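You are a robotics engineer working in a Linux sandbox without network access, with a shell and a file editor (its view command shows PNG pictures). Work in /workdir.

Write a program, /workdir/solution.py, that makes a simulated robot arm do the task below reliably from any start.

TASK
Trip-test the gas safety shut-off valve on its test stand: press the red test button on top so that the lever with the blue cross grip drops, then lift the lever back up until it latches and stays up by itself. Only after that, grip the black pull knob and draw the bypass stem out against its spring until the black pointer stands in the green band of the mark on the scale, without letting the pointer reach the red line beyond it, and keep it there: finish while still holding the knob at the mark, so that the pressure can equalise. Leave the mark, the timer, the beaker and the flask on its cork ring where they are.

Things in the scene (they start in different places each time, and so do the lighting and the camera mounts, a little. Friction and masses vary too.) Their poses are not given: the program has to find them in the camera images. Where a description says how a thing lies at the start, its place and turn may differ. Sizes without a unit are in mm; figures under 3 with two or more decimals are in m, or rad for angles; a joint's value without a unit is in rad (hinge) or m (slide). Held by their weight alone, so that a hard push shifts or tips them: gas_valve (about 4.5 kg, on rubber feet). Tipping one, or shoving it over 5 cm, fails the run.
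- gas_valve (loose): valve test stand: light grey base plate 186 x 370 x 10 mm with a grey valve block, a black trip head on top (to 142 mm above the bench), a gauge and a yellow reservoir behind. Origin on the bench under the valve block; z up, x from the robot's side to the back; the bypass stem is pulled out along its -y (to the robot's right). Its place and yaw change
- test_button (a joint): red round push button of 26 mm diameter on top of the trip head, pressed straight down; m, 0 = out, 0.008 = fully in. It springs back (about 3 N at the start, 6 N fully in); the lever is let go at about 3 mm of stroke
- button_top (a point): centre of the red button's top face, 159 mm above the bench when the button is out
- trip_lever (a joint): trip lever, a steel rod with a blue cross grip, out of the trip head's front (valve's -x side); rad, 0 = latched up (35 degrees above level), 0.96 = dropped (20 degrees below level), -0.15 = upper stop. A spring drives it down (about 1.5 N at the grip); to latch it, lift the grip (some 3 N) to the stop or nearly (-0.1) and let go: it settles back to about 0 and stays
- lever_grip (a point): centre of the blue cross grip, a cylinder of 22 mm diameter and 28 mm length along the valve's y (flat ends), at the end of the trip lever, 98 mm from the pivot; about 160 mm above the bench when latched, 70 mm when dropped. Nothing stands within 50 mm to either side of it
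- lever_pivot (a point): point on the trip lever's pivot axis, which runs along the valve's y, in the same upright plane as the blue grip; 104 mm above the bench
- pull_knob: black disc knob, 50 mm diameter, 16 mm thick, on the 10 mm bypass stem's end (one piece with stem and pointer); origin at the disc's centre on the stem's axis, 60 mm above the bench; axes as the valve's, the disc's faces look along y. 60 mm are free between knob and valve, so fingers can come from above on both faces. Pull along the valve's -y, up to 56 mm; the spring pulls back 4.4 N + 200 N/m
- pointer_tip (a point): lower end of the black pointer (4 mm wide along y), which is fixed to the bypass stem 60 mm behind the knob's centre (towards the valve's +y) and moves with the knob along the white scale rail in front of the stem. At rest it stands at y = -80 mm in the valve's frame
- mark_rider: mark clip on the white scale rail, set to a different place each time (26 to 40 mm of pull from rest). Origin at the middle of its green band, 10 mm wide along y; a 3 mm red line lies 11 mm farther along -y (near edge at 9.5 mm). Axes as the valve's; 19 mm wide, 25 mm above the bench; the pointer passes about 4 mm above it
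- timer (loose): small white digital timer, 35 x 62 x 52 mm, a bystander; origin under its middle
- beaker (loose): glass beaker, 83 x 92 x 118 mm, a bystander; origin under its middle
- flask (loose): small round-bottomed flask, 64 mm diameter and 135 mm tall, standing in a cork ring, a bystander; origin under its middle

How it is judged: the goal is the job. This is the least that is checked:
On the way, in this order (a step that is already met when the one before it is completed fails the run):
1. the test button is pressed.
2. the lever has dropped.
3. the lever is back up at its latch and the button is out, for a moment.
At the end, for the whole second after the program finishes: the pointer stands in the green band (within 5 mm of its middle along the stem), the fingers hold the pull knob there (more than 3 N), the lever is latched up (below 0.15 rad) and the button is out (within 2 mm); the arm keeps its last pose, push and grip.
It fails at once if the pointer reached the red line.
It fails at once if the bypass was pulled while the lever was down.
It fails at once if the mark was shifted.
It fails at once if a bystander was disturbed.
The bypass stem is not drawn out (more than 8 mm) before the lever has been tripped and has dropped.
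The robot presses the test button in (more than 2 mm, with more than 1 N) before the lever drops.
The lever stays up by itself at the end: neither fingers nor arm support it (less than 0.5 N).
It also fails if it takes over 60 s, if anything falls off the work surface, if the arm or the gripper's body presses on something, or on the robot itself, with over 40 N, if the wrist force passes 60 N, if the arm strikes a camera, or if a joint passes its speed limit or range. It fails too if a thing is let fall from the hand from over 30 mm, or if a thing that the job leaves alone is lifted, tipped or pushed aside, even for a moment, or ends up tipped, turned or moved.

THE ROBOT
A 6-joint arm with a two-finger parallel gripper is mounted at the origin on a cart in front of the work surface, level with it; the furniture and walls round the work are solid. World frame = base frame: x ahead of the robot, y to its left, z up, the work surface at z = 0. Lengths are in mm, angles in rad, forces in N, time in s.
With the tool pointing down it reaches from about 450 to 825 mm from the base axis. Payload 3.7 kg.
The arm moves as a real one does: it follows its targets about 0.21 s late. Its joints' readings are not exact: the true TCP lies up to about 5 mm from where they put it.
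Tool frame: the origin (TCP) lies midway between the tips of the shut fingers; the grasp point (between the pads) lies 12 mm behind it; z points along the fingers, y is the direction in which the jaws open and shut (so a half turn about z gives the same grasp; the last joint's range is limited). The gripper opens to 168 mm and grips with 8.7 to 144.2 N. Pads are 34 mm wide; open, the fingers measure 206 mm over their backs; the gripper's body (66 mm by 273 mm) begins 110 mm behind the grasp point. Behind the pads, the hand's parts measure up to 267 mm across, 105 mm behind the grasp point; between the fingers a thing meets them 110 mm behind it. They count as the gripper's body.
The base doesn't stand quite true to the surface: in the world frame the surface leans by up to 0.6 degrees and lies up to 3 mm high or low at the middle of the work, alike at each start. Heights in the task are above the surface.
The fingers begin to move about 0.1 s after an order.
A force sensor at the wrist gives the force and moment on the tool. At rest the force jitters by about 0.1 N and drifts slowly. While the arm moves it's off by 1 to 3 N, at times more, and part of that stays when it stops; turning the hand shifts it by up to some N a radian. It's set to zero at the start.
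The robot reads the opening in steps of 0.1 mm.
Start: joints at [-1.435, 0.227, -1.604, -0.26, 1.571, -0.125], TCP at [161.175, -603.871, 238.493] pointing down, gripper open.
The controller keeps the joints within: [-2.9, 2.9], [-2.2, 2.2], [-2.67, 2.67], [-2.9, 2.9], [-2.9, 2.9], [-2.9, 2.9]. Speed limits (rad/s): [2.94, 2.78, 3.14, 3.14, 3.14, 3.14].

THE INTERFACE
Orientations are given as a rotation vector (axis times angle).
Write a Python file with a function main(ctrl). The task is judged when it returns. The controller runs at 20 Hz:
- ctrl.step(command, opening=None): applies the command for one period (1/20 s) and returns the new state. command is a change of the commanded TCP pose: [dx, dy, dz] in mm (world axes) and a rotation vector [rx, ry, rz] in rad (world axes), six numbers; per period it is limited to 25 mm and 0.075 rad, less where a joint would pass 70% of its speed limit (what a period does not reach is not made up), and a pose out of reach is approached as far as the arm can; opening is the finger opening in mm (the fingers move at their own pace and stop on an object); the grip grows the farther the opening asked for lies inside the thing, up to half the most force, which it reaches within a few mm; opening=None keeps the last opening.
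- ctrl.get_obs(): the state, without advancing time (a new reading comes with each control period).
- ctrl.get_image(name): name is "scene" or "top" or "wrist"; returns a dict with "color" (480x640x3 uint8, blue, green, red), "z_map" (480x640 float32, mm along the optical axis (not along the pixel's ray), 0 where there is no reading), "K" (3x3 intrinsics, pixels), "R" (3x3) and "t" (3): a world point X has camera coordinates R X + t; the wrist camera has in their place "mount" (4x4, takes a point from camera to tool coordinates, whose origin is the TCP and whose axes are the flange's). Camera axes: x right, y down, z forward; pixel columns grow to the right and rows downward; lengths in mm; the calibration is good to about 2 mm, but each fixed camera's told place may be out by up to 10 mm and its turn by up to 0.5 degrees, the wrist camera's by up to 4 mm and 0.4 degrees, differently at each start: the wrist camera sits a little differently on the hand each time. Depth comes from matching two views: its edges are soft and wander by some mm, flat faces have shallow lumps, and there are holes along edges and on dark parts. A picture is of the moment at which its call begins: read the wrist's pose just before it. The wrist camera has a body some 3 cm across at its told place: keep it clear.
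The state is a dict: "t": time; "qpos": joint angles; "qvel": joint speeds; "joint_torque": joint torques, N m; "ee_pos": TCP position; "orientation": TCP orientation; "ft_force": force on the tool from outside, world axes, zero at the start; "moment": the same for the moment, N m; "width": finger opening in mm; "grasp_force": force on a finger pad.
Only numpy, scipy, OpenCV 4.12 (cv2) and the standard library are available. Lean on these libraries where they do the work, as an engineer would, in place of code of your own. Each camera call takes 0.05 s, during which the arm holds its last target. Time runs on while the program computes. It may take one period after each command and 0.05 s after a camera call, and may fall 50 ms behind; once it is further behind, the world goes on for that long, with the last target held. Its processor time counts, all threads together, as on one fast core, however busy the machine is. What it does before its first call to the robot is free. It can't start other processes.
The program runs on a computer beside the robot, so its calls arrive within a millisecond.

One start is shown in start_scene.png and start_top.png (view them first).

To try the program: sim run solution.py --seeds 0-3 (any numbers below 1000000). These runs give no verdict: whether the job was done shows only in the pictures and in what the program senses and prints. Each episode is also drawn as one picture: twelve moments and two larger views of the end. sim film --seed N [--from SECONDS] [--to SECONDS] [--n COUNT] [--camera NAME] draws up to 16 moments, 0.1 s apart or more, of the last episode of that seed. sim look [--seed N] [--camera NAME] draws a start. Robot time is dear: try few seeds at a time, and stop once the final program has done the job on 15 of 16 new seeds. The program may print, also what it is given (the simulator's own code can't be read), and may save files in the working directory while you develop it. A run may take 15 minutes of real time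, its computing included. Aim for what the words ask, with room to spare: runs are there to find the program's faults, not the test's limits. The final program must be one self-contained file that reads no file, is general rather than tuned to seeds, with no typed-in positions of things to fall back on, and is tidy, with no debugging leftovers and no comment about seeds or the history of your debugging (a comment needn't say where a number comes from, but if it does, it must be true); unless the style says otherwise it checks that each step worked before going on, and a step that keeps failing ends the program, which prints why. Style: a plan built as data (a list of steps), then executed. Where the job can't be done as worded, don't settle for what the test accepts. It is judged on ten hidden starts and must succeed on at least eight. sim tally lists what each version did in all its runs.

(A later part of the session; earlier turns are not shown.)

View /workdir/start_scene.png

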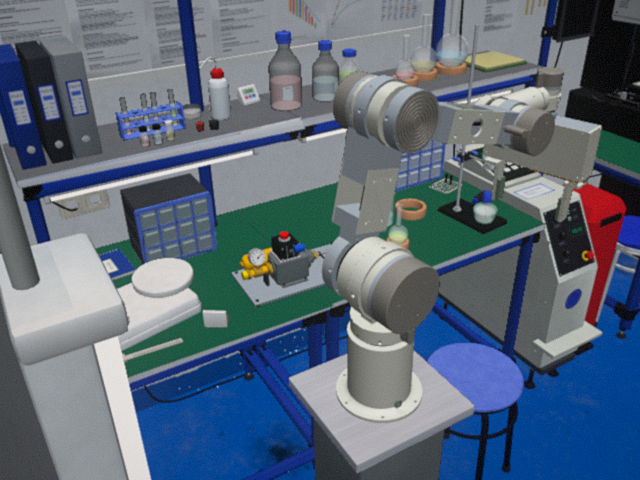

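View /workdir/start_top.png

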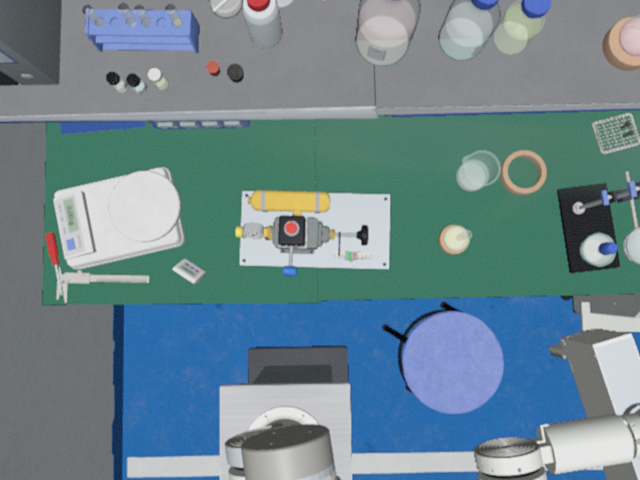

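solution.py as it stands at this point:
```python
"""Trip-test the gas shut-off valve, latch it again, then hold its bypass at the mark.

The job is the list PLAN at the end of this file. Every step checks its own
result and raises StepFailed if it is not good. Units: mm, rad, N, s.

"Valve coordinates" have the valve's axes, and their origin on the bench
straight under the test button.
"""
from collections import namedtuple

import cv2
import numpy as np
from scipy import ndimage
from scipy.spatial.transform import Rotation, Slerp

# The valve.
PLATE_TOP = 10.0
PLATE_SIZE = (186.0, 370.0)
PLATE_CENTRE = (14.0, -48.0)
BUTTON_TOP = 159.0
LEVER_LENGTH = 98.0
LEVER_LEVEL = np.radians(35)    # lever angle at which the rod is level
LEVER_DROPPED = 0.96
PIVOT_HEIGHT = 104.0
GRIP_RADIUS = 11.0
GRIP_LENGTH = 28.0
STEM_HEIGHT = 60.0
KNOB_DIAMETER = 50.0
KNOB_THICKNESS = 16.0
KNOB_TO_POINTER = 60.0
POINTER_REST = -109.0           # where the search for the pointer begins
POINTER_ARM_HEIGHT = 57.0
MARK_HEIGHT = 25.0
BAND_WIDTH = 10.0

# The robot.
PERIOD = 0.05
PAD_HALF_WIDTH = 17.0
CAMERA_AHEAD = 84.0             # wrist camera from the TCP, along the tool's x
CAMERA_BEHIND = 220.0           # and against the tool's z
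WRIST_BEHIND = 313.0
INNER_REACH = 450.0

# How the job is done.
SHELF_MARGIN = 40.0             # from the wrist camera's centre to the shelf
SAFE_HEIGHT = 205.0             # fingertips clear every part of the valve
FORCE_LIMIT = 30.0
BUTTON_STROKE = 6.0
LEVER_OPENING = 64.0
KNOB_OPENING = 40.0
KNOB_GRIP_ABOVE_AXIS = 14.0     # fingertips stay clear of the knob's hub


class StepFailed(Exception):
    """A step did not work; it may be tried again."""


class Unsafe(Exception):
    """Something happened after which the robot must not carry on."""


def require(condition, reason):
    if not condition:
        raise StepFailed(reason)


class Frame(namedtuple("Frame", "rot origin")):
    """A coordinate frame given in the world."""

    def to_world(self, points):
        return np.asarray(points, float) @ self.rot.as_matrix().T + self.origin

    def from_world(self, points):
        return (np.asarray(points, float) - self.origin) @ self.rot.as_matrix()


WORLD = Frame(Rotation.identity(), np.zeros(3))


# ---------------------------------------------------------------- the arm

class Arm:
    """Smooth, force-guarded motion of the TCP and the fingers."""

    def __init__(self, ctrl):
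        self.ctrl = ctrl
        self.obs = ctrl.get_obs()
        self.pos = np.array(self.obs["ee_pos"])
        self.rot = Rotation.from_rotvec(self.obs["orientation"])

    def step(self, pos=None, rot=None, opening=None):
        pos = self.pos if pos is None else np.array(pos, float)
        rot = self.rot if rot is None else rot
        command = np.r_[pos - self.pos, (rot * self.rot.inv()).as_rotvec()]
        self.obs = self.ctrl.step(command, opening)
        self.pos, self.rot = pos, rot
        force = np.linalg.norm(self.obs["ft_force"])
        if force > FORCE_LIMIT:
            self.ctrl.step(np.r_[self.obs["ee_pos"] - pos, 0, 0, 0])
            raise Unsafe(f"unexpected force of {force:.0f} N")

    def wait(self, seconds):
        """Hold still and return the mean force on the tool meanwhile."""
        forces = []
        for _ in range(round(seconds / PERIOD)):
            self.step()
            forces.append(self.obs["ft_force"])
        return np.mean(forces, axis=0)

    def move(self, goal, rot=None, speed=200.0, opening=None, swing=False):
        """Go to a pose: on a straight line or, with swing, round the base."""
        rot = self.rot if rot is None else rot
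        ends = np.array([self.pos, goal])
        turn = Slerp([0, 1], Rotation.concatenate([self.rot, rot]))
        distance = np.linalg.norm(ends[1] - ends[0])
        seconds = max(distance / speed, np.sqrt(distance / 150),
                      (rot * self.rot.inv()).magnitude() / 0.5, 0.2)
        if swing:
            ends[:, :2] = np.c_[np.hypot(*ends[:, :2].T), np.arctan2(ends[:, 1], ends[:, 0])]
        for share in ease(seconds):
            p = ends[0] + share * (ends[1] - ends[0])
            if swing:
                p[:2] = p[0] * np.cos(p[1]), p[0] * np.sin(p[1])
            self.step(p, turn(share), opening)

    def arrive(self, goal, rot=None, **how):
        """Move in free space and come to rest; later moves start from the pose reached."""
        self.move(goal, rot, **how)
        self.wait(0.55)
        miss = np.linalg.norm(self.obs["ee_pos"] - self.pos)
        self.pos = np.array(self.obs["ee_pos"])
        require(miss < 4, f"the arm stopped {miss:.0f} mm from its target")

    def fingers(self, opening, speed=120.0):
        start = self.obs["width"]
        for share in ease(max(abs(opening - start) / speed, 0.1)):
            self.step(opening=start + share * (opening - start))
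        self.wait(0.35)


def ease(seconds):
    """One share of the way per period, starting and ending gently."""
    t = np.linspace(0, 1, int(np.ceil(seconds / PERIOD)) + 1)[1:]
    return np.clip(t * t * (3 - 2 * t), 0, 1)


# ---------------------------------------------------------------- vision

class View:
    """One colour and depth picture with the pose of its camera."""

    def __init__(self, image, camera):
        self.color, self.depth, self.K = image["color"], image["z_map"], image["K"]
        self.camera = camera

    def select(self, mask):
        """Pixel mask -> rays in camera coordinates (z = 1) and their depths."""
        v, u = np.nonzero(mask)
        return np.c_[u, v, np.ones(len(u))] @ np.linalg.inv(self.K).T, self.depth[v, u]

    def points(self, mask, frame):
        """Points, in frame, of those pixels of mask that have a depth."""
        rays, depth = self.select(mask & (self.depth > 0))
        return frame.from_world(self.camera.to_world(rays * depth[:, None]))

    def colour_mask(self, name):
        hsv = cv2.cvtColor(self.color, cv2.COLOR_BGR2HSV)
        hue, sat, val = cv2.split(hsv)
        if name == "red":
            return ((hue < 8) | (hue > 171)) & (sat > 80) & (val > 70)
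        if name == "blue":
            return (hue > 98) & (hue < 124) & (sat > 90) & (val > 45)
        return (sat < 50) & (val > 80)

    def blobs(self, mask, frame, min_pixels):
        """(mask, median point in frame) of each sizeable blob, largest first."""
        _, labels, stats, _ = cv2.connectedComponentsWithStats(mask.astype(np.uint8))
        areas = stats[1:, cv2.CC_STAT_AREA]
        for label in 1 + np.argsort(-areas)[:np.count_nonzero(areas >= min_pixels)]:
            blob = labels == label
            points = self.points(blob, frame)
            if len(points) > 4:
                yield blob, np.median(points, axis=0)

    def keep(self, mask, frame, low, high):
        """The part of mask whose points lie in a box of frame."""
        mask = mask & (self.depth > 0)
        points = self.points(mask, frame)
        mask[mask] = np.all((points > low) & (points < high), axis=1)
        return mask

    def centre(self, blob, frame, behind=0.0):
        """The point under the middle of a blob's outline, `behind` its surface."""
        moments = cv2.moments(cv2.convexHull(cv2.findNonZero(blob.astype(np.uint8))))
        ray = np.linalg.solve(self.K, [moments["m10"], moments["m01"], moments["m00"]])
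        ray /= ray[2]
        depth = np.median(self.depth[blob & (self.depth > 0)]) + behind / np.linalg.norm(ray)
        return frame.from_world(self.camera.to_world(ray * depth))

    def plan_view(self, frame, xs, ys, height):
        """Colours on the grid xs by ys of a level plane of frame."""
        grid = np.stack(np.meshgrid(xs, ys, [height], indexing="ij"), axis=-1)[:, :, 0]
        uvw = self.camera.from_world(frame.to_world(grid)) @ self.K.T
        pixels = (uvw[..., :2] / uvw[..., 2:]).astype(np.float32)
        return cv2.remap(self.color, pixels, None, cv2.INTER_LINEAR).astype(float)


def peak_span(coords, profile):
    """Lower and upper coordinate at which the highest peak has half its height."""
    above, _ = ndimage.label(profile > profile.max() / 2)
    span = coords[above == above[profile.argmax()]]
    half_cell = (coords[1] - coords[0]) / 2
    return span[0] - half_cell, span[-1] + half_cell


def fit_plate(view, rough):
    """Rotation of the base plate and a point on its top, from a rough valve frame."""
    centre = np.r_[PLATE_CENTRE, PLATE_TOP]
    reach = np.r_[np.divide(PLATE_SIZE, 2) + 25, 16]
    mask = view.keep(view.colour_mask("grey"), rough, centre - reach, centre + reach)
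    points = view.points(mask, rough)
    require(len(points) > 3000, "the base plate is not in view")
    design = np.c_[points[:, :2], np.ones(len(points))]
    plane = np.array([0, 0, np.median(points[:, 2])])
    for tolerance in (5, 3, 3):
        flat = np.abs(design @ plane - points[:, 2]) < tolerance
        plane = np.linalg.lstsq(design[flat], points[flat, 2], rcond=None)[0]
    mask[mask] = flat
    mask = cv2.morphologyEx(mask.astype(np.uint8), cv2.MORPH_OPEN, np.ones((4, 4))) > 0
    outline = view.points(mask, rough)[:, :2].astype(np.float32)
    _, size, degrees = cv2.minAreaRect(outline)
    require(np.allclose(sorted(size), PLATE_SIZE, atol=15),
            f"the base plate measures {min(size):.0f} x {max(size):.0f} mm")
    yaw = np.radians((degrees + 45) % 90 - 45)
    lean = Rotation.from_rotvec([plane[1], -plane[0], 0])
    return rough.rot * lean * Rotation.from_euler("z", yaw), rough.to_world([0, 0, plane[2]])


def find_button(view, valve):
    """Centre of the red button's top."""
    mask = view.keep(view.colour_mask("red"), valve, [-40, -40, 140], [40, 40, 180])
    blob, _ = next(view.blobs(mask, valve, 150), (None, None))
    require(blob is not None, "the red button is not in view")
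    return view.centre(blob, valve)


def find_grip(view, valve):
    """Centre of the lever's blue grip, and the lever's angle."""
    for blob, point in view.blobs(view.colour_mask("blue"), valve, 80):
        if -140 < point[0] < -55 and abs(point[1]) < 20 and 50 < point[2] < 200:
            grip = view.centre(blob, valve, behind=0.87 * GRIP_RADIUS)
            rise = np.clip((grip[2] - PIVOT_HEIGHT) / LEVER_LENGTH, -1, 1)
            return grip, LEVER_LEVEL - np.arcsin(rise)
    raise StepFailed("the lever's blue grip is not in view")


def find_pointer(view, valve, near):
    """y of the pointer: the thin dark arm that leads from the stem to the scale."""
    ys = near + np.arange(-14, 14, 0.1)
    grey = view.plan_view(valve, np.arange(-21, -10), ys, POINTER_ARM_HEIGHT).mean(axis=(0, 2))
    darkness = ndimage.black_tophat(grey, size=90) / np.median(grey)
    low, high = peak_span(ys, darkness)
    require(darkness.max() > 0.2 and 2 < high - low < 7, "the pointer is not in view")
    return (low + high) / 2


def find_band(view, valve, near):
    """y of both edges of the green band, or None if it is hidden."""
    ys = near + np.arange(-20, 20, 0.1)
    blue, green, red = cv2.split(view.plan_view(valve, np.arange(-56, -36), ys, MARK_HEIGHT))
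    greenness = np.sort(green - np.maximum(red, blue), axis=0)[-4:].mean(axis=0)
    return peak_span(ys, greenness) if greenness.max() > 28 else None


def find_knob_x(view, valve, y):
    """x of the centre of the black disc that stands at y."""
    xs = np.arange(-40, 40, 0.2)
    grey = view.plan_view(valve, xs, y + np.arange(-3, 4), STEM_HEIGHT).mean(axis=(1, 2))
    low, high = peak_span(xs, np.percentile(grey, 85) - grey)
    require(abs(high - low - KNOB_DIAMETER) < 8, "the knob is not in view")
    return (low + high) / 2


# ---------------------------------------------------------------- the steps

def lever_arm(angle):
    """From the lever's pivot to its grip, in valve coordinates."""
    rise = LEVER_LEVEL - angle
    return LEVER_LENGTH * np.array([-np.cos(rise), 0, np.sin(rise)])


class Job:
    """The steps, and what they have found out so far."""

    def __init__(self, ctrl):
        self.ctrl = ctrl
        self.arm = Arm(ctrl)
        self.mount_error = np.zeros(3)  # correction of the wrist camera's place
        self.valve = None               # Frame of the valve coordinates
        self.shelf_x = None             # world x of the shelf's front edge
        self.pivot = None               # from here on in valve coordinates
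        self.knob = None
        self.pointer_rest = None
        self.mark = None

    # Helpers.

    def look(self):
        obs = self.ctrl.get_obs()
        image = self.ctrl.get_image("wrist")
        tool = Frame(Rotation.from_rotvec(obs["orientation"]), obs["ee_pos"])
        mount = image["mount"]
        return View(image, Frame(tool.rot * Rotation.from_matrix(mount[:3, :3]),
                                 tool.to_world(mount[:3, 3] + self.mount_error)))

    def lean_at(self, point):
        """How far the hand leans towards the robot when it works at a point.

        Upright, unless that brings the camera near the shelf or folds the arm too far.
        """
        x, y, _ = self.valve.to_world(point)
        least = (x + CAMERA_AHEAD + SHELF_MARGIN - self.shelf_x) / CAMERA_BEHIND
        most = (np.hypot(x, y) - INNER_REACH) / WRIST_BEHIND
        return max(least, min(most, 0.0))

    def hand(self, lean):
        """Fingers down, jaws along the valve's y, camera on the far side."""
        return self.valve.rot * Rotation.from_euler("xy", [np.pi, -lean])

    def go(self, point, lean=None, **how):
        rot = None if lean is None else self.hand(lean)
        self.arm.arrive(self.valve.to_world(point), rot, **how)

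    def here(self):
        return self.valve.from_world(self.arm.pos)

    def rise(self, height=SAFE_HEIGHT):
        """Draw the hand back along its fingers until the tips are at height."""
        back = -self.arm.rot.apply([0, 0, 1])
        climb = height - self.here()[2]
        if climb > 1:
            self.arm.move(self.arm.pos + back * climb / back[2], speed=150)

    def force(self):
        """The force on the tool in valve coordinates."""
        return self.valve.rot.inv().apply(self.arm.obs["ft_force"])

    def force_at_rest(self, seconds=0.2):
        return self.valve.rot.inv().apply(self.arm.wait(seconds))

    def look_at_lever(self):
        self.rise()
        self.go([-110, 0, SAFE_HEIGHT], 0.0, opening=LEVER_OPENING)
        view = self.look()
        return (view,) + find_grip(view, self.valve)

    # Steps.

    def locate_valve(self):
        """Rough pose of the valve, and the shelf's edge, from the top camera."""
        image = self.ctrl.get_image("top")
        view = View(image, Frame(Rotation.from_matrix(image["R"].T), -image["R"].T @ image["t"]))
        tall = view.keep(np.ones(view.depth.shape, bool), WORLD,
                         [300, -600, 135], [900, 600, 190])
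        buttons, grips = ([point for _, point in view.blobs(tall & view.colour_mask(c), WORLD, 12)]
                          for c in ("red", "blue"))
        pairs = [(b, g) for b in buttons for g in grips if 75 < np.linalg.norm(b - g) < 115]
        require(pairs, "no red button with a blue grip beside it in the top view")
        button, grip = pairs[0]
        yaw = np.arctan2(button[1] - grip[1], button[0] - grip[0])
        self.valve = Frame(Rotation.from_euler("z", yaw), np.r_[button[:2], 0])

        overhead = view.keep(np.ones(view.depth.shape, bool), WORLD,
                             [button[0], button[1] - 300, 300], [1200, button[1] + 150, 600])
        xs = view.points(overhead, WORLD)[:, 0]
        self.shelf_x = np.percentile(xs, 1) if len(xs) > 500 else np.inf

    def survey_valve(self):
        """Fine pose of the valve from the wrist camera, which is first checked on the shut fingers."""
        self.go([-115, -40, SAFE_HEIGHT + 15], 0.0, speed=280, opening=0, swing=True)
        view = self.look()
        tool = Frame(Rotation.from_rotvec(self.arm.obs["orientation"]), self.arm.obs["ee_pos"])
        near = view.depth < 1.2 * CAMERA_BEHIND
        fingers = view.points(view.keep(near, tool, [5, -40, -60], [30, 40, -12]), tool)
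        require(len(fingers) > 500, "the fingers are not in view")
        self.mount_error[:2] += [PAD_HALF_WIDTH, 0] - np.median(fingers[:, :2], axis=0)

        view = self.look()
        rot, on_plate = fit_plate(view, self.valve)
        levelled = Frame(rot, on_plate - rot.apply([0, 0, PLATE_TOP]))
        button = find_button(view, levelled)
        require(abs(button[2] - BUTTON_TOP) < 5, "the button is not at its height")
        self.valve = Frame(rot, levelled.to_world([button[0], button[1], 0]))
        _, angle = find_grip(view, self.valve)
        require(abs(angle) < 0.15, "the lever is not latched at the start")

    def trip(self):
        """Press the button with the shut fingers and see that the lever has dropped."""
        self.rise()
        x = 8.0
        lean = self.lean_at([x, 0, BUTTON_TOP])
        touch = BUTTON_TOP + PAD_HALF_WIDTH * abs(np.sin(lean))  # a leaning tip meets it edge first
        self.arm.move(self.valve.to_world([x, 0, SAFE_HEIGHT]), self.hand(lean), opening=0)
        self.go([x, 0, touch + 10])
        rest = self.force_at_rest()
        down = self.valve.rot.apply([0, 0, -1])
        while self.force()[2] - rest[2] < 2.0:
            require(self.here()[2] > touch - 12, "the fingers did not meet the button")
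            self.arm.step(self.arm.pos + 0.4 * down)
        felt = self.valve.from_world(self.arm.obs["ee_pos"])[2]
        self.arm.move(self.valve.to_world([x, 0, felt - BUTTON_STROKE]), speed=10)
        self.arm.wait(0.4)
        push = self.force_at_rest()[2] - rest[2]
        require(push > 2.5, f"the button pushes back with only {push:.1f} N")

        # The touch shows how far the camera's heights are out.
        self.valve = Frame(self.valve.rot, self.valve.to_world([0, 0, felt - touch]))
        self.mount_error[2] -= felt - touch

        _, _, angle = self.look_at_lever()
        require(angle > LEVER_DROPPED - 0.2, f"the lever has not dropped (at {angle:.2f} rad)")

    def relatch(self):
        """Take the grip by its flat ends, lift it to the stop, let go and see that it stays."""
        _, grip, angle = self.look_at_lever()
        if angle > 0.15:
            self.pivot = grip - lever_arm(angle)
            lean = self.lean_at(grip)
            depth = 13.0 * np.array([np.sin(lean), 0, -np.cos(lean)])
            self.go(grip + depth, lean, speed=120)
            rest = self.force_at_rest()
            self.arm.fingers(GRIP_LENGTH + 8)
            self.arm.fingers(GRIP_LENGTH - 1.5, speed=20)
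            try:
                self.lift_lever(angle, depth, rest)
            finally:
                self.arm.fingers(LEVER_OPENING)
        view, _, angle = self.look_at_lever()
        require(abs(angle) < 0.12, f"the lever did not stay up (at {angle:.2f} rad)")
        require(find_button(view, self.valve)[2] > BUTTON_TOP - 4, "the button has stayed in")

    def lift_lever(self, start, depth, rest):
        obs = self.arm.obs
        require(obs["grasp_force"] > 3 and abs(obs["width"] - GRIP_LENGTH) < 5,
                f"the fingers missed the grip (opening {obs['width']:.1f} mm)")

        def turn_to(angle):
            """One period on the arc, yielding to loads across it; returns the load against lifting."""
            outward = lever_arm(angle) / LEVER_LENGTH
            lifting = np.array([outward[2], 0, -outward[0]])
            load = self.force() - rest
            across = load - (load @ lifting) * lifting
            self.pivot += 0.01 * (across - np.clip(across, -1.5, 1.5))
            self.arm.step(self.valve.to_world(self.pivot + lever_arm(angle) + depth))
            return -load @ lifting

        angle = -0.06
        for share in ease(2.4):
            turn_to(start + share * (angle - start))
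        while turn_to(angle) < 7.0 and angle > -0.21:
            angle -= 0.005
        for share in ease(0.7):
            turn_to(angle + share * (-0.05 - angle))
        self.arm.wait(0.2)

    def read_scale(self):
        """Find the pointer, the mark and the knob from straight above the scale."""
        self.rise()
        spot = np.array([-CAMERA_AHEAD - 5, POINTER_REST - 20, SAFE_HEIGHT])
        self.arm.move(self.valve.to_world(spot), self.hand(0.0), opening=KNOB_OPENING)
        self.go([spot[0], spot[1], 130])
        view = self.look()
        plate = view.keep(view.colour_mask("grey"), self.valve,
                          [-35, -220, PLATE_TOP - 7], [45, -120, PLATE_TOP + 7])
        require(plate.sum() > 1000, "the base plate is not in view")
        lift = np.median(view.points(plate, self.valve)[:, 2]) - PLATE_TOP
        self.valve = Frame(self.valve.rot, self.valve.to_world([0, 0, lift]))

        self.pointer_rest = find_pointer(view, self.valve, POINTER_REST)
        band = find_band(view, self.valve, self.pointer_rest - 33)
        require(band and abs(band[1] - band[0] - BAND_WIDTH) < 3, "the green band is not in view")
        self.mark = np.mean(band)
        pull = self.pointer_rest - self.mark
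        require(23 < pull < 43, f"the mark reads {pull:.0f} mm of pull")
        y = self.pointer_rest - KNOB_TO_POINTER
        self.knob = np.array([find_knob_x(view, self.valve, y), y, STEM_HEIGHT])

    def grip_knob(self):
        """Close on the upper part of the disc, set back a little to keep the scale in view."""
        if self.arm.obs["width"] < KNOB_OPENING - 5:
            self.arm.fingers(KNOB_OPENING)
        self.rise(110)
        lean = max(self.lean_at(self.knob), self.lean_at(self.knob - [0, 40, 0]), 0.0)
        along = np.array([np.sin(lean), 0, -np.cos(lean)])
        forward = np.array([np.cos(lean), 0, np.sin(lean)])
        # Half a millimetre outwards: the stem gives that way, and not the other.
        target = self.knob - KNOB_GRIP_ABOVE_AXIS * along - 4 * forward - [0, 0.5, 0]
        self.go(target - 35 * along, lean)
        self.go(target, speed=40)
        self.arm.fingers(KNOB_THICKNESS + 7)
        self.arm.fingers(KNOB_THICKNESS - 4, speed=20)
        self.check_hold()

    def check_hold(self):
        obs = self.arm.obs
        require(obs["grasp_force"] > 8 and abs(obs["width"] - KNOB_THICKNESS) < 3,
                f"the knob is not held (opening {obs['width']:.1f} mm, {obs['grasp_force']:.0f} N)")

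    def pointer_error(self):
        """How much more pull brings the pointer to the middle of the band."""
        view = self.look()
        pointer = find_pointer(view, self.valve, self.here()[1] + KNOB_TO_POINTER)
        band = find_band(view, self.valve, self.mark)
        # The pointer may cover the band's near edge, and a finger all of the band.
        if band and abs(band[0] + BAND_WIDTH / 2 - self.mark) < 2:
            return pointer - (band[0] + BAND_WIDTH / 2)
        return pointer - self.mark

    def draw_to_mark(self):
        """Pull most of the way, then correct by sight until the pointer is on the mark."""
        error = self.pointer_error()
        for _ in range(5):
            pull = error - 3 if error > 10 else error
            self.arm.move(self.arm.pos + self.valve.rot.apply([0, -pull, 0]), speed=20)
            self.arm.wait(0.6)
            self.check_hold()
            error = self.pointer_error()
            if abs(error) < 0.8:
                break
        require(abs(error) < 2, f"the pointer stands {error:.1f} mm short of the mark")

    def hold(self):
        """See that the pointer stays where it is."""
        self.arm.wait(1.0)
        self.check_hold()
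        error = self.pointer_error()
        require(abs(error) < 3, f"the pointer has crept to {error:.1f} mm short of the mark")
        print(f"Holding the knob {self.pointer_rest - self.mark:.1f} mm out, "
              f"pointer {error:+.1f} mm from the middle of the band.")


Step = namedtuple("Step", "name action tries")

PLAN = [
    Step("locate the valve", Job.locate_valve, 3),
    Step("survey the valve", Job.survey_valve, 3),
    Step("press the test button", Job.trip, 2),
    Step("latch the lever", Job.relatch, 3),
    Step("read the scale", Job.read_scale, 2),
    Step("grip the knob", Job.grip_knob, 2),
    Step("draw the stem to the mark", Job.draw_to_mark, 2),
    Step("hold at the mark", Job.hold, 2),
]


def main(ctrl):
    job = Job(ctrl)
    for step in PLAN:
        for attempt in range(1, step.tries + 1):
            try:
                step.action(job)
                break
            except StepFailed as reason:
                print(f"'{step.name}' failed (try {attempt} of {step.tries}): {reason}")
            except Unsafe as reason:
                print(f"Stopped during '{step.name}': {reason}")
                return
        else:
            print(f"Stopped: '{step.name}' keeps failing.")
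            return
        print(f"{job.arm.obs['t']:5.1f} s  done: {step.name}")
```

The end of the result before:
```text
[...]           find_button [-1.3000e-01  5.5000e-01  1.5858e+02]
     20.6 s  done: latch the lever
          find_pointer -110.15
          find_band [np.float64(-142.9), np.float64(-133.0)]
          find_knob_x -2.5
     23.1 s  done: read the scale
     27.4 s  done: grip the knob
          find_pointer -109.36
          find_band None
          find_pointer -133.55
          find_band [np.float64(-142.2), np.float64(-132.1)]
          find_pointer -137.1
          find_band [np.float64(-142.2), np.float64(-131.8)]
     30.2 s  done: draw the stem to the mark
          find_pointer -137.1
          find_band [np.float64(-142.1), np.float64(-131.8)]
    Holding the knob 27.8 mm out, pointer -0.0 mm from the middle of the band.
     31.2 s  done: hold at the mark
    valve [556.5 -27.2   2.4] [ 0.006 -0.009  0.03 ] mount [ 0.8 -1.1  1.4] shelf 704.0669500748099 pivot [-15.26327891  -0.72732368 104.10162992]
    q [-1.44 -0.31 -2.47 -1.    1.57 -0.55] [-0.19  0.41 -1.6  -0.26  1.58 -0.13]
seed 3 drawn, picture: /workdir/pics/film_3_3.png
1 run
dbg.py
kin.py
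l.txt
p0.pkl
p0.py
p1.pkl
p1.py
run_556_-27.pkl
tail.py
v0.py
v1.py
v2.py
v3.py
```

```bash
cd /workdir; cat > dev/an.py <<'E'
import sys,pickle,numpy as np,cv2
from scipy.spatial.transform import Rotation as Ro
log,im,(rot,org)=pickle.load(open(sys.argv[1],'rb'))
for a,b,k in eval(sys.argv[2]):
  print('--')
  for c,op,o in [l for l in log if a<l[2]['t']<b][::k]:
    print('%.2f'%o['t'],rot.inv().apply(o['ee_pos']-org).round(1),rot.inv().apply(o['ft_force']).round(1),op and round(op,1),round(o['width'],1),round(o['grasp_force'],1))
I=[i[2]['color'] for i in im]
cv2.imwrite('m.png',np.vstack([np.hstack([cv2.resize(i[190:340,200:400],None,fx=3.5,fy=3.5,interpolation=cv2.INTER_CUBIC) for i in p]) for p in ((I[-5],I[-4]),(I[-3],I[-1]))]))
E
python3 dev/an.py dev/run_556_-27.pkl "[(5.9,9,2),(12.6,19.6,2),(25.8,31,3)]"
```

View /workdir/m.png

View /workdir/pics/film_3_3.png

```text
--
5.95 [  8.2   0.5 169.9] [-0.2  0.  -0. ] None 0.4 0.0
6.05 [  8.1   0.5 169.2] [-0.4 -0.   0.1] None 0.4 0.0
6.15 [  8.1   0.5 168.4] [-0.4  0.1 -0.2] None 0.4 0.0
6.25 [  8.    0.5 167.6] [-0.5  0.1  0.1] None 0.4 0.0
6.35 [  8.1   0.5 166.8] [-0.3  0.3 -0.2] None 0.4 0.0
6.45 [  8.1   0.5 166. ] [-0.3 -0.1  0. ] None 0.4 0.0
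6.55 [  8.1   0.5 165.2] [-0.4  0.1 -0.1] None 0.4 0.0
6.65 [  8.1   0.5 164.5] [-0.3  0.3 -0.1] None 0.4 0.0
6.75 [  8.1   0.5 163.7] [-0.2  0.3  0.1] None 0.4 0.0
6.85 [  8.1   0.5 162.9] [-0.5  0.1 -0.3] None 0.4 0.0
6.95 [  8.1   0.5 162.1] [-0.5  0.2 -0.3] None 0.4 0.0
7.05 [  8.1   0.5 161.3] [-0.3 -0.  -0. ] None 0.4 0.0
7.15 [  8.1   0.5 160.5] [-0.1 -0.1 -0.5] None 0.4 0.0
7.25 [  8.1   0.5 159.7] [-0.1 -0.1 -0.2] None 0.4 0.0
7.35 [  8.1   0.5 158.9] [-0.6 -0.  -0.1] None 0.4 0.0
7.45 [  8.2   0.5 158.2] [-3.   0.4  3.6] None 0.4 1.8
7.55 [  8.2   0.5 157.5] [-2.6  0.1  3.4] None 0.4 1.9
7.65 [  8.2   0.4 156.8] [-2.6  0.   3.6] None 0.4 1.8
7.75 [  8.1   0.4 155.8] [-1.6  0.   2.5] None 0.4 1.3
7.85 [  7.9   0.5 154.2] [-0.5 -0.5  0. ] None 0.4 0.0
7.95 [  7.9   0.5 153. ] [-3.4  0.7  4.9] None 0.4 2.5
8.05 [  7.9   0.5 152.4] [-3.   0.7  5.1] None 0.4 2.6
8.15 [  7.9   0.5 152.2] [-3.3  0.8  5.2] None 0.4 2.6
8.25 [  7.9   0.5 152.1] [-3.4  0.9  5.1] None 0.4 2.7
8.35 [  7.9   0.5 152.1] [-3.4  0.9  5.1] None 0.4 2.7
8.45 [  7.9   0.5 152.1] [-3.5  0.9  5.1] None 0.4 2.7
8.55 [  7.9   0.5 152.1] [-3.6  0.8  5.1] None 0.4 2.7
8.65 [  7.8   0.5 152. ] [-1.4  0.5  5.5] None 0.4 2.7
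8.75 [  7.4   0.6 153.8] [ 4.  -0.1  2.9] None 0.4 2.2
8.85 [  6.8   0.6 160.4] [-0.6 -0.  -1.5] None 0.4 0.0
8.95 [  6.8   0.5 171.2] [-0.  -0.2 -0.5] None 0.4 0.0
--
12.65 [-108.3   -0.3   92.9] [-0.2 -0.5 -0.1] None 63.9 0.0
12.75 [-1.087e+02 -1.000e-01  7.850e+01] [ 0.1 -0.5 -1. ] None 63.9 0.0
12.85 [-109.2    0.2   66.9] [-0.6 -0.3 -1.5] None 63.9 0.0
12.95 [-109.8    0.4   59.3] [ 0.2  0.3 -1.3] None 63.9 0.0
13.05 [-109.4    0.4   56.5] [-0.4 -0.  -1. ] None 63.9 0.0
13.15 [-108.2    0.2   57. ] [-0.1 -0.1 -0.2] None 63.9 0.0
13.25 [-1.076e+02  1.000e-01  5.740e+01] [-0.3 -0.1  0. ] None 63.9 0.0
13.35 [-107.7    0.2   57.2] [-0.3 -0.2  0.1] None 63.9 0.0
13.45 [-108.     0.2   56.7] [-0.3 -0.  -0.2] None 63.9 0.0
13.55 [-108.1    0.3   56.4] [-0.4  0.  -0.3] None 63.9 0.0
13.65 [-108.2    0.3   56.3] [-0.1  0.1 -0.3] 61.0 63.9 0.0
13.75 [-108.2    0.3   56.2] [-0.3 -0.  -0.1] 45.8 62.2 0.0
13.85 [-108.3    0.3   56.1] [-0.3 -0.1 -0.2] 36.0 52.1 0.0
13.95 [-108.3    0.3   56.1] [-0.3  0.1 -0.2] None 39.3 0.0
14.05 [-108.3    0.3   56.1] [-0.3  0.  -0.2] None 36.4 0.0
14.15 [-108.3    0.3   56.1] [-0.3  0.1 -0.2] None 36.1 0.0
14.25 [-108.3    0.3   56.1] [-0.3  0.1 -0.2] 35.8 36.1 0.0
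14.35 [-108.3    0.3   56.1] [-0.2 -0.1 -0.2] 34.0 35.9 0.0
14.45 [-108.3    0.3   56.1] [-0.4  0.1 -0.2] 31.3 34.5 0.0
14.55 [-108.3    0.3   56.1] [-0.3  0.  -0.2] 28.6 32.0 0.0
14.65 [-108.4   -0.3   56.2] [ 0.8 -3.7 -0.7] 26.8 29.3 1.6
14.75 [-108.4   -1.    56.3] [ 1.7 -5.3 -1.2] None 27.7 42.7
14.85 [-108.4   -1.    56.3] [ 1.6 -5.5 -1.2] None 27.7 53.0
14.95 [-108.4   -1.    56.3] [ 1.7 -5.5 -1.2] None 27.7 53.0
15.05 [-108.4   -1.    56.3] [ 1.7 -5.7 -1.2] None 27.7 53.0
15.15 [-108.4   -1.    56.3] [ 0.8 -5.3 -1.4] None 27.7 53.0
15.25 [-108.4   -1.    56.2] [ 3.5 -5.8 -0.5] None 27.7 53.1
15.35 [-108.6   -0.9   56.5] [ 5.5 -6.9 -1.8] None 27.7 53.1
15.45 [-109.    -0.9   57.7] [10.2 -7.7 -6. ] None 27.7 53.1
15.55 [-109.8   -0.9   59.7] [10.4 -6.7 -6.8] None 27.7 53.1
15.65 [-110.8   -1.    62.6] [11.6 -5.8 -6.2] None 27.7 53.1
15.75 [-111.9   -0.9   66. ] [12.9 -6.4 -6.3] None 27.7 53.1
15.85 [-113.    -0.9   70.1] [10.8 -5.8 -7.7] None 27.7 53.2
15.95 [-114.    -0.9   74.6] [ 9.5 -5.4 -7.9] None 27.7 53.2
16.05 [-114.8   -0.9   79.5] [ 7.  -5.2 -9.3] None 27.7 53.2
16.15 [-115.4   -0.9   84.9] [ 5.3 -4.7 -9.3] None 27.7 53.3
16.25 [-115.5   -0.8   90.5] [ 3.6 -4.5 -8.8] None 27.7 53.3
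16.35 [-115.4   -0.8   96.3] [  1.4  -3.3 -10.1] None 27.7 53.3
16.45 [-114.6   -0.8  102.4] [-5.1 -2.  -9.6] None 27.7 53.3
16.55 [-113.4   -0.8  108.7] [ -7.7  -0.8 -10.1] None 27.7 53.3
16.65 [-111.8   -0.8  114.6] [ -7.9   0.4 -10.1] None 27.7 53.3
16.75 [-110.    -0.7  120.2] [ -6.9   0.5 -11.3] None 27.7 53.3
16.85 [-107.9   -0.7  125.6] [-7.9  1.6 -9.1] None 27.7 53.2
16.95 [-105.5   -0.6  130.6] [-8.7  2.2 -7.1] None 27.7 53.2
17.05 [-103.2   -0.6  135.1] [-8.7  2.4 -5.9] None 27.7 53.2
17.15 [-101.    -0.6  138.9] [-8.7  2.5 -6.3] None 27.7 53.2
17.25 [-98.9  -0.5 142.2] [-9.5  2.1 -5.5] None 27.7 53.1
17.35 [-97.1  -0.5 144.8] [-9.   2.3 -4.5] None 27.7 53.1
17.45 [-95.6  -0.5 146.9] [-7.7  2.  -5.5] None 27.7 53.1
17.55 [-94.6  -0.4 148.3] [-6.8  2.1 -4.8] None 27.7 53.1
17.65 [-94.1  -0.4 149. ] [-5.7  1.7 -5.8] None 27.7 53.1
17.75 [-94.   -0.4 149.2] [-4.6  1.6 -6.5] None 27.7 53.1
17.85 [-93.9  -0.4 149.2] [-5.2  2.3 -5.2] None 27.7 53.1
17.95 [-93.8  -0.4 149.3] [-6.2  2.1 -5.4] None 27.7 53.1
18.05 [-93.8  -0.4 149.3] [-6.2  1.9 -5.5] None 27.7 53.1
18.15 [-93.8  -0.4 149.3] [-6.2  1.9 -5.3] None 27.7 53.1
18.25 [-93.8  -0.4 149.3] [-7.2  2.2 -5. ] None 27.7 53.1
18.35 [-93.8  -0.4 149.3] [-7.8  2.5 -4.6] None 27.7 53.1
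18.45 [-93.8  -0.4 149.3] [-7.8  2.4 -4.6] 29.7 27.7 53.1
18.55 [-93.   -0.5 150. ] [ 0.4  0.3 -0.6] 42.0 29.1 0.0
18.65 [-92.5  -0.7 150.6] [-0.3  0.2 -0.1] 56.8 37.2 0.0
18.75 [-92.5  -0.7 150.7] [-0.3  0.1 -0.2] 64.0 51.0 0.0
18.85 [-92.5  -0.7 150.7] [-0.4  0.1 -0.3] None 61.8 0.0
18.95 [-92.5  -0.7 150.7] [-0.4  0.2 -0.3] None 63.7 0.0
19.05 [-92.5  -0.7 150.7] [-0.4  0.2 -0.3] None 63.9 0.0
19.15 [-92.5  -0.7 150.7] [-0.2  0.2 -0.3] None 63.9 0.0
19.25 [-92.7  -0.7 150.7] [ 0.3 -0.3  0.4] None 63.9 0.0
19.35 [-94.3  -0.3 152. ] [-1.  -0.3 -1.8] None 63.9 0.0
19.45 [-94.   -0.3 159.5] [-0.7  0.1 -1.3] None 63.9 0.0
19.55 [-93.1  -0.5 171.2] [ 1.1  0.3 -0.6] None 63.9 0.0
--
25.85 [  -6.4 -170.8   73.7] [-0.2 -0.1  0. ] None 40.0 0.0
26.00 [  -6.5 -170.7   73.4] [-0.3  0.1 -0.3] 35.6 40.0 0.0
26.15 [  -6.6 -170.7   73.2] [-0.1  0.2 -0.2] None 32.8 0.0
26.30 [  -6.6 -170.7   73.2] [-0.3  0.1 -0.2] None 23.5 0.0
26.45 [  -6.6 -170.6   73.1] [-0.2  0.1 -0.2] None 23.1 0.0
26.60 [  -6.6 -170.6   73.1] [-0.3  0.1 -0.1] 21.3 22.9 0.0
26.75 [  -6.6 -170.6   73.1] [-0.2  0.1 -0.1] 17.5 20.7 0.0
26.90 [  -6.6 -170.6   73.1] [-0.4  0.1 -0.2] 13.7 16.9 0.0
27.05 [  -6.6 -170.5   73.1] [-1.5  1.9  1.8] 12.0 15.2 72.1
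27.20 [  -6.6 -170.5   73.1] [-1.6  1.8  1.7] None 15.2 72.1
27.35 [  -6.6 -170.5   73.1] [-1.4  1.9  1.9] None 15.2 72.1
27.55 [  -6.6 -170.5   73.1] [-1.5  1.9  1.7] None 15.2 72.1
27.70 [  -6.6 -170.5   73.1] [-1.7  2.   5.4] None 15.2 72.1
27.85 [  -6.5 -171.5   73. ] [-4.1  4.9  7.8] None 15.2 72.1
28.00 [  -6.5 -174.4   73. ] [-5.   5.4  8.7] None 15.2 72.1
28.15 [  -6.5 -178.1   73.1] [-4.8  6.3  9. ] None 15.2 72.1
28.30 [  -6.4 -182.3   73.1] [-6.4  7.1 10.7] None 15.2 72.1
28.45 [  -6.4 -186.4   73.1] [-6.5  8.2 11.8] None 15.2 72.1
28.60 [  -6.4 -190.1   73.1] [-7.2  8.4 12.6] None 15.2 72.1
28.75 [  -6.3 -192.9   73.1] [-7.4  9.  13.5] None 15.2 72.1
28.90 [  -6.3 -194.4   73.1] [-7.7  9.3 13.8] None 15.2 72.1
29.05 [  -6.3 -194.7   73.1] [-7.9  9.3 13.6] None 15.2 72.1
29.20 [  -6.3 -194.8   73.1] [-8.   9.3 13.6] None 15.2 72.1
29.35 [  -6.3 -194.8   73.1] [-7.9  9.3 13.6] None 15.2 72.1
29.55 [  -6.3 -195.    73.1] [-8.1  9.6 13.4] None 15.2 72.1
29.70 [  -6.3 -196.7   73.1] [-8.4  9.8 14.2] None 15.2 72.1
29.85 [  -6.3 -198.1   73.1] [-8.4  9.9 14.9] None 15.2 72.1
30.00 [  -6.3 -198.3   73.1] [-8.5  9.9 14.7] None 15.2 72.1
30.15 [  -6.3 -198.4   73.1] [-8.7 10.1 14.7] None 15.2 72.1
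30.35 [  -6.3 -198.4   73.1] [-8.6 10.  14.8] None 15.2 72.1
30.50 [  -6.3 -198.4   73.1] [-8.7 10.1 14.7] None 15.2 72.1
30.65 [  -6.3 -198.4   73.1] [-8.7 10.1 14.8] None 15.2 72.1
30.80 [  -6.3 -198.4   73.1] [-8.6 10.1 14.7] None 15.2 72.1
30.95 [  -6.3 -198.4   73.1] [-8.6 10.1 14.8] None 15.2 72.1
```

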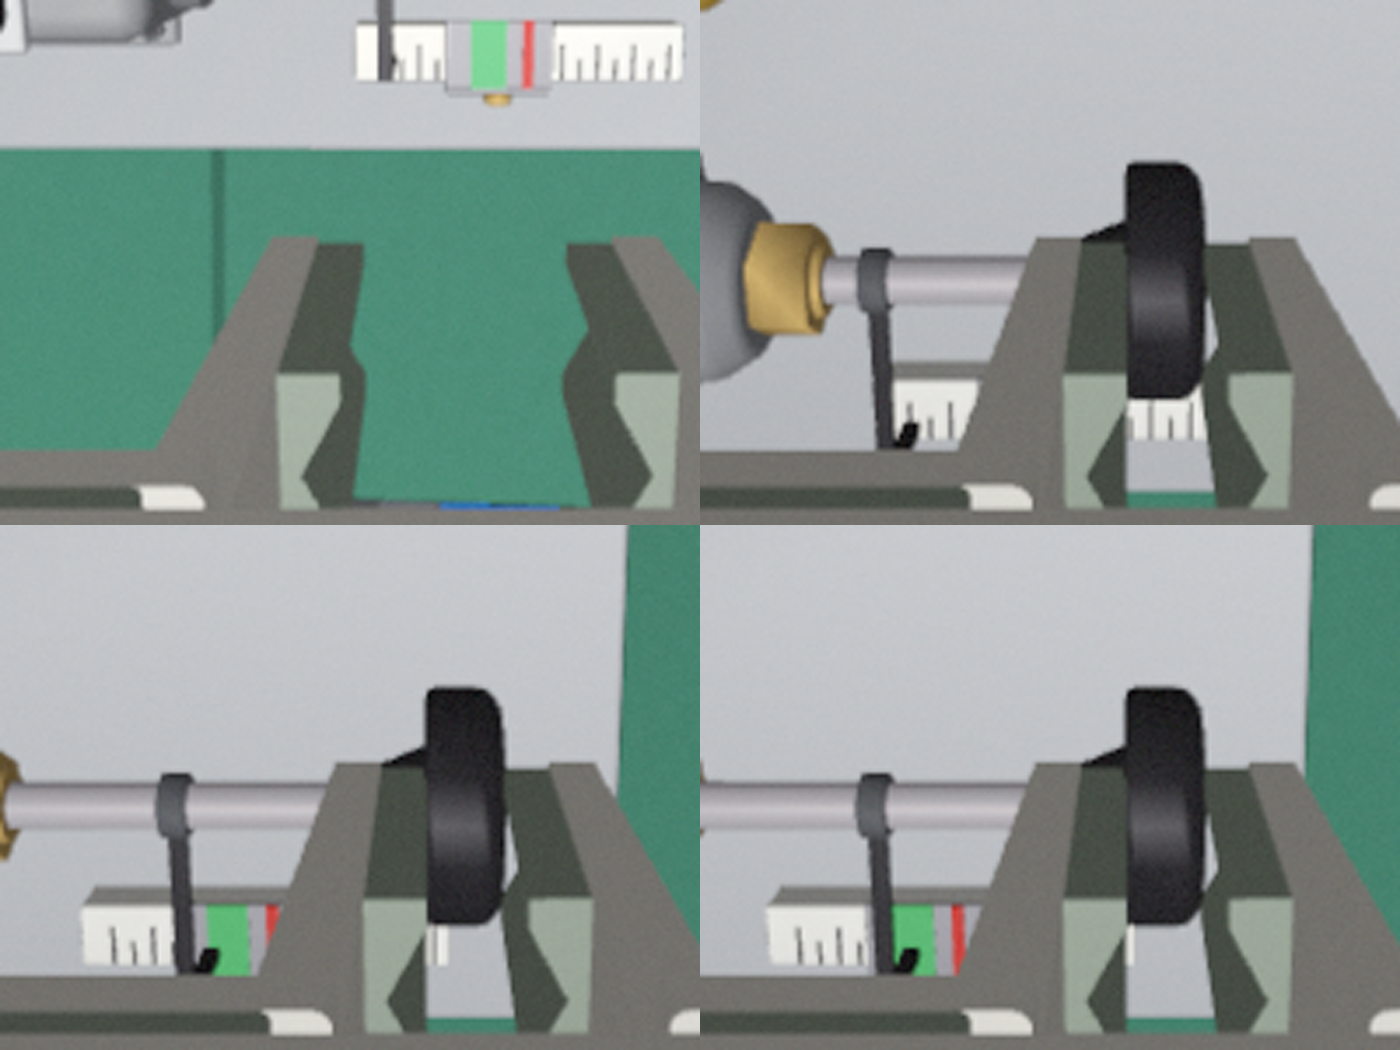

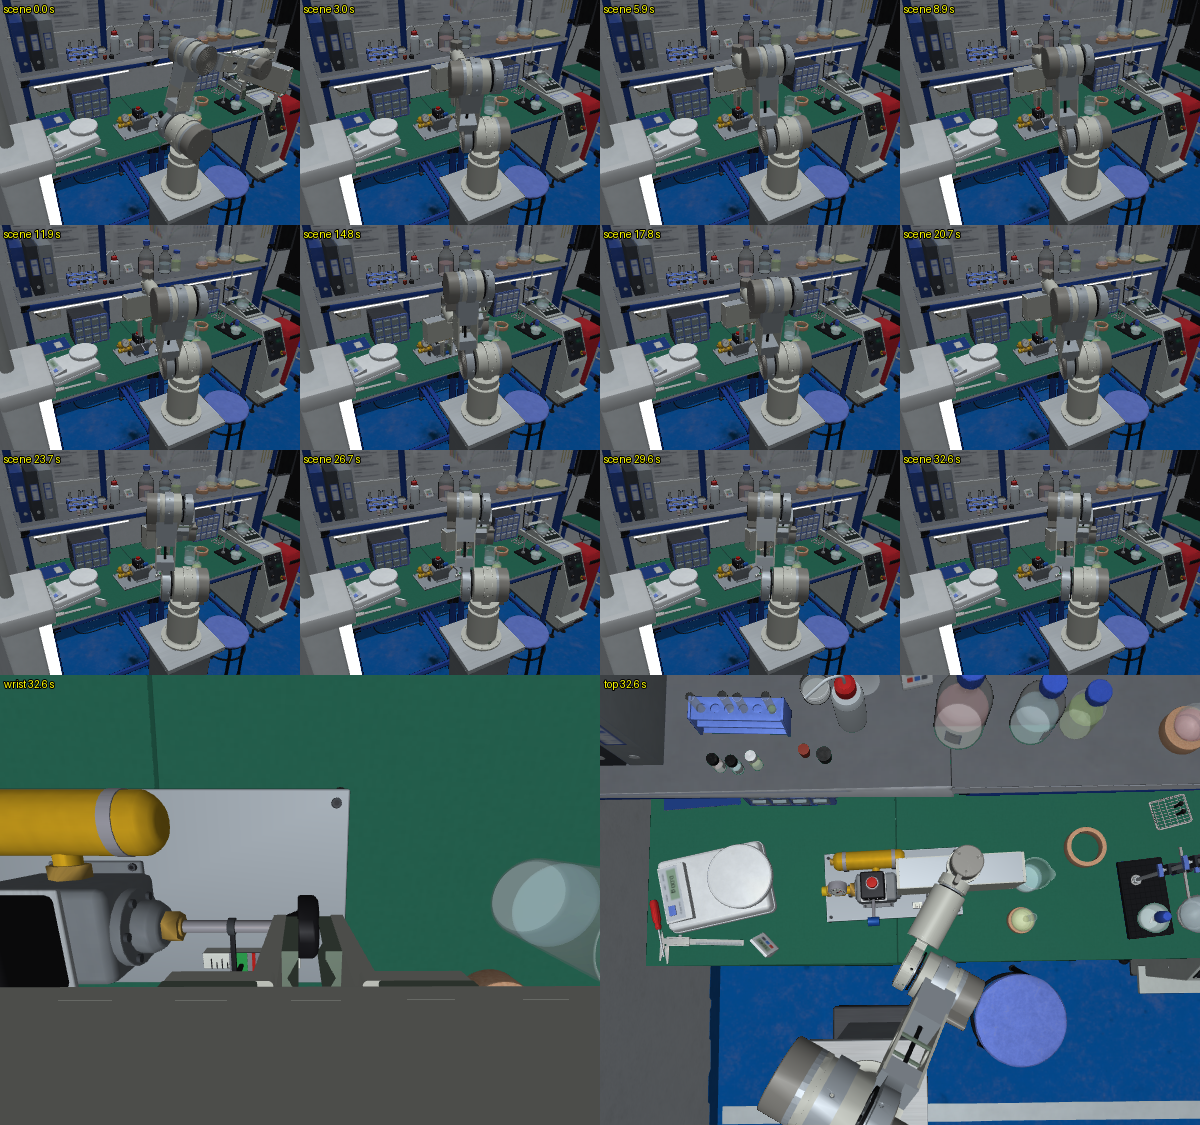

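```bash
cd /workdir; python3 - <<'E'
s=open('solution.py').read()
def rep(a,b):
    global s
    assert s.count(a)==1,a
    s=s.replace(a,b)
rep('''INNER_REACH = 450.0
''','''INNER_REACH = 450.0
GRIP_STIFFNESS = 45.0           # grip force per mm that the opening is asked inside a thing
''')
rep('''FORCE_LIMIT = 30.0
BUTTON_STROKE = 6.0
LEVER_OPENING = 64.0
KNOB_OPENING = 40.0
''','''FORCE_LIMIT = 35.0
BUTTON_STROKE = 5.5
LEVER_OPENING = 64.0
LEVER_GRIP_FORCE = 16.0         # light, for the grip has to turn between the pads
LEVER_STOP_FORCE = 9.0
KNOB_OPENING = 40.0
KNOB_GRIP_FORCE = 40.0
''')
rep('''        self.wait(0.35)

''','''        self.wait(0.35)

    def squeeze(self, size, force):
        """Close gently on a thing of the given size until the grip has about that force."""
        self.fingers(size + 7)
        opening = size - force / GRIP_STIFFNESS
        self.fingers(opening, speed=20)
        for _ in range(4):
            excess = self.obs["grasp_force"] - force
            if abs(excess) < 0.25 * force:
                break
            opening += excess / GRIP_STIFFNESS
            self.step(opening=opening)
            self.wait(0.3)

    def check_hold(self, thing, size):
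        width, force = self.obs["width"], self.obs["grasp_force"]
        require(force > 7 and abs(width - size) < 3,
                f"the {thing} is not held (opening {width:.1f} mm, {force:.0f} N)")

''')
rep('''class Job:
''','''def give_way(load, travel):
    """A period's shift that eases the part of load across the direction of travel."""
    across = load - (load @ travel) * travel
    return 0.01 * (across - np.clip(across, -1.5, 1.5))


class Job:
''')
rep('''            self.arm.fingers(GRIP_LENGTH + 8)
            self.arm.fingers(GRIP_LENGTH - 1.5, speed=20)
''','''            self.arm.squeeze(GRIP_LENGTH, LEVER_GRIP_FORCE)
''')
rep('''        obs = self.arm.obs
        require(obs["grasp_force"] > 3 and abs(obs["width"] - GRIP_LENGTH) < 5,
                f"the fingers missed the grip (opening {obs['width']:.1f} mm)")
''','''        """Follow the arc until the upper stop is felt, then ease back towards the latch."""
        self.arm.check_hold("lever's grip", GRIP_LENGTH)
''')
rep('''"""One period on the arc, yielding to loads across it; returns the load against lifting."""''','''"""One period on the arc; returns the load against lifting."""''')
rep('''            across = load - (load @ lifting) * lifting
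            self.pivot += 0.01 * (across - np.clip(across, -1.5, 1.5))
''','''            self.pivot += give_way(load, lifting)
''')
rep('''        angle = -0.06
        for share in ease(2.4):''','''        angle = -0.11
        for share in ease(3.0):''')
rep("< 7.0 and angle > -0.21","< LEVER_STOP_FORCE and angle > -0.22")
rep('''        self.arm.fingers(KNOB_THICKNESS + 7)
        self.arm.fingers(KNOB_THICKNESS - 4, speed=20)
        self.check_hold()

    def check_hold(self):
        obs = self.arm.obs
        require(obs["grasp_force"] > 8 and abs(obs["width"] - KNOB_THICKNESS) < 3,
                f"the knob is not held (opening {obs['width']:.1f} mm, {obs['grasp_force']:.0f} N)")
''','''        self.rest = self.force_at_rest()
        self.arm.squeeze(KNOB_THICKNESS, KNOB_GRIP_FORCE)
        self.arm.check_hold("knob", KNOB_THICKNESS)

    def pull(self, distance):
        """Draw the held knob outwards along its stem and come to rest."""
        outwards = np.array([0.0, -1.0, 0.0])
        shares = np.r_[0, ease(0.3 + abs(distance) / 20), np.ones(10)]
        for advance in np.diff(shares) * distance:
            shift = advance * outwards + give_way(self.force() - self.rest, outwards)
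            self.arm.step(self.arm.pos + self.valve.rot.apply(shift))
        self.arm.wait(0.15)
''')
rep('''            pull = error - 3 if error > 10 else error
            self.arm.move(self.arm.pos + self.valve.rot.apply([0, -pull, 0]), speed=20)
            self.arm.wait(0.6)
''','''            self.pull(error - 3 if error > 10 else error)
''')
s=s.replace("self.check_hold()",'self.arm.check_hold("knob", KNOB_THICKNESS)')
rep('''        self.pivot = None               # from here on in valve coordinates
''','''        self.rest = None                # force reading of the free hand; from here on in valve coordinates
        self.pivot = None
''')
rep('''            rest = self.force_at_rest()
            self.arm.sq''','''            self.rest = self.force_at_rest()
            self.arm.sq''')
rep("self.lift_lever(angle, depth, rest)","self.lift_lever(angle, depth)")
rep("start, depth, rest)","start, depth)")
rep("load = self.force() - rest","load = self.force() - self.rest")
open('solution.py','w').write(s)
E
rm dev/run_*; cat solution.py dev/tail.py > dev/dbg.py; sim run dev/dbg.py --seeds 1;  sim run dev/dbg.py --seeds 28; ls dev/run*
```

```text
seed 1: ran (35.78 s, 0.07 s of it while the program computed)
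  peaks (forces smoothed over 0.04 s; joint_speed as a share of its limit): {'wrist_N': 15.11, 'joint_speed': 0.43}
  printed:
      0.0 s  done: locate the valve
          find_button [  5.07 -15.21 158.23]
          find_grip [array([-96.07,   0.78, 159.47]), np.float64(0.01)]
      3.8 s  done: survey the valve
          find_grip [array([-108.27,    0.29,   69.56]), np.float64(0.97)]
     10.9 s  done: press the test button
          find_grip [array([-107.93,    0.63,   69.25]), np.float64(0.97)]
          find_grip [array([-96.3 ,   0.41, 159.46]), np.float64(0.01)]
          find_button [8.0000e-02 2.5000e-01 1.5834e+02]
     22.5 s  done: latch the lever
          find_pointer -110.2
          find_band [np.float64(-145.85), np.float64(-135.65)]
          find_knob_x -3.2
     25.0 s  done: read the scale
     29.7 s  done: grip the knob
          find_pointer -110.0
          find_band None
          find_pointer -134.95
          find_band [np.float64(-145.5), np.float64(-135.7)]
          find_pointer -140.2
          find_band [np.float64(-145.6), np.float64(-135.6)]
     33.4 s  done: draw the stem to the mark
          find_pointer -140.2
          find_band [np.float64(-145.7), np.float64(-135.5)]
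    Holding the knob 30.5 mm out, pointer +0.5 mm from the middle of the band.
     34.4 s  done: hold at the mark
    valve [614.3  82.4   2.7] [ 0.004 -0.01   0.218] mount [2.4 1.9 1.7] shelf 695.7371199066223 pivot [-16.52598402   0.11080344 104.37131076]
    q [-1.44 -0.12 -2.27 -1.51  1.57 -0.59] [-0.02  0.6  -1.6  -0.26  1.81 -0.13]
seed 1 drawn, picture: /workdir/pics/film_4_1.png
1 run
seed 28: ran (34.68 s, 0.13 s of it while the program computed)
  peaks (forces smoothed over 0.04 s; joint_speed as a share of its limit): {'wrist_N': 15.03, 'joint_speed': 0.28}
  printed:
      0.0 s  done: locate the valve
          find_button [ 11.47  -9.72 158.73]
          find_grip [array([-96.  ,   0.79, 160.08]), np.float64(0.0)]
      3.2 s  done: survey the valve
          find_grip [array([-108.34,    0.34,   69.83]), np.float64(0.97)]
     10.0 s  done: press the test button
          find_grip [array([-108.46,    0.2 ,   69.8 ]), np.float64(0.97)]
          find_grip [array([-9.6420e+01,  1.3000e-01,  1.5986e+02]), np.float64(0.0)]
          find_button [-5.0000e-02  4.2000e-01  1.5861e+02]
     21.7 s  done: latch the lever
          find_pointer -109.8
          find_band [np.float64(-141.75), np.float64(-131.95)]
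          find_knob_x -2.9
     24.2 s  done: read the scale
     28.8 s  done: grip the knob
          find_pointer -109.59
          find_band None
          find_pointer -132.85
          find_band [np.float64(-141.2), np.float64(-131.2)]
          find_pointer -135.85
          find_band [np.float64(-141.1), np.float64(-130.9)]
     32.3 s  done: draw the stem to the mark
          find_pointer -135.8
          find_band [np.float64(-141.1), np.float64(-130.9)]
    Holding the knob 27.0 mm out, pointer +0.3 mm from the middle of the band.
     33.3 s  done: hold at the mark
    valve [513.8  54.7   1.7] [ 0.006 -0.016 -0.245] mount [-1.2  0.9 -1.5] shelf 698.5648498080798 pivot [-16.58402206   0.67624324 104.26289056]
    q [-1.44 -0.53 -2.52 -0.93  1.57 -0.21] [ 0.01  0.23 -1.6  -0.2   1.6   0.25]
seed 28 drawn, picture: /workdir/pics/film_5_28.png
1 run
dev/run_513_54.pkl
dev/run_614_82.pkl
```

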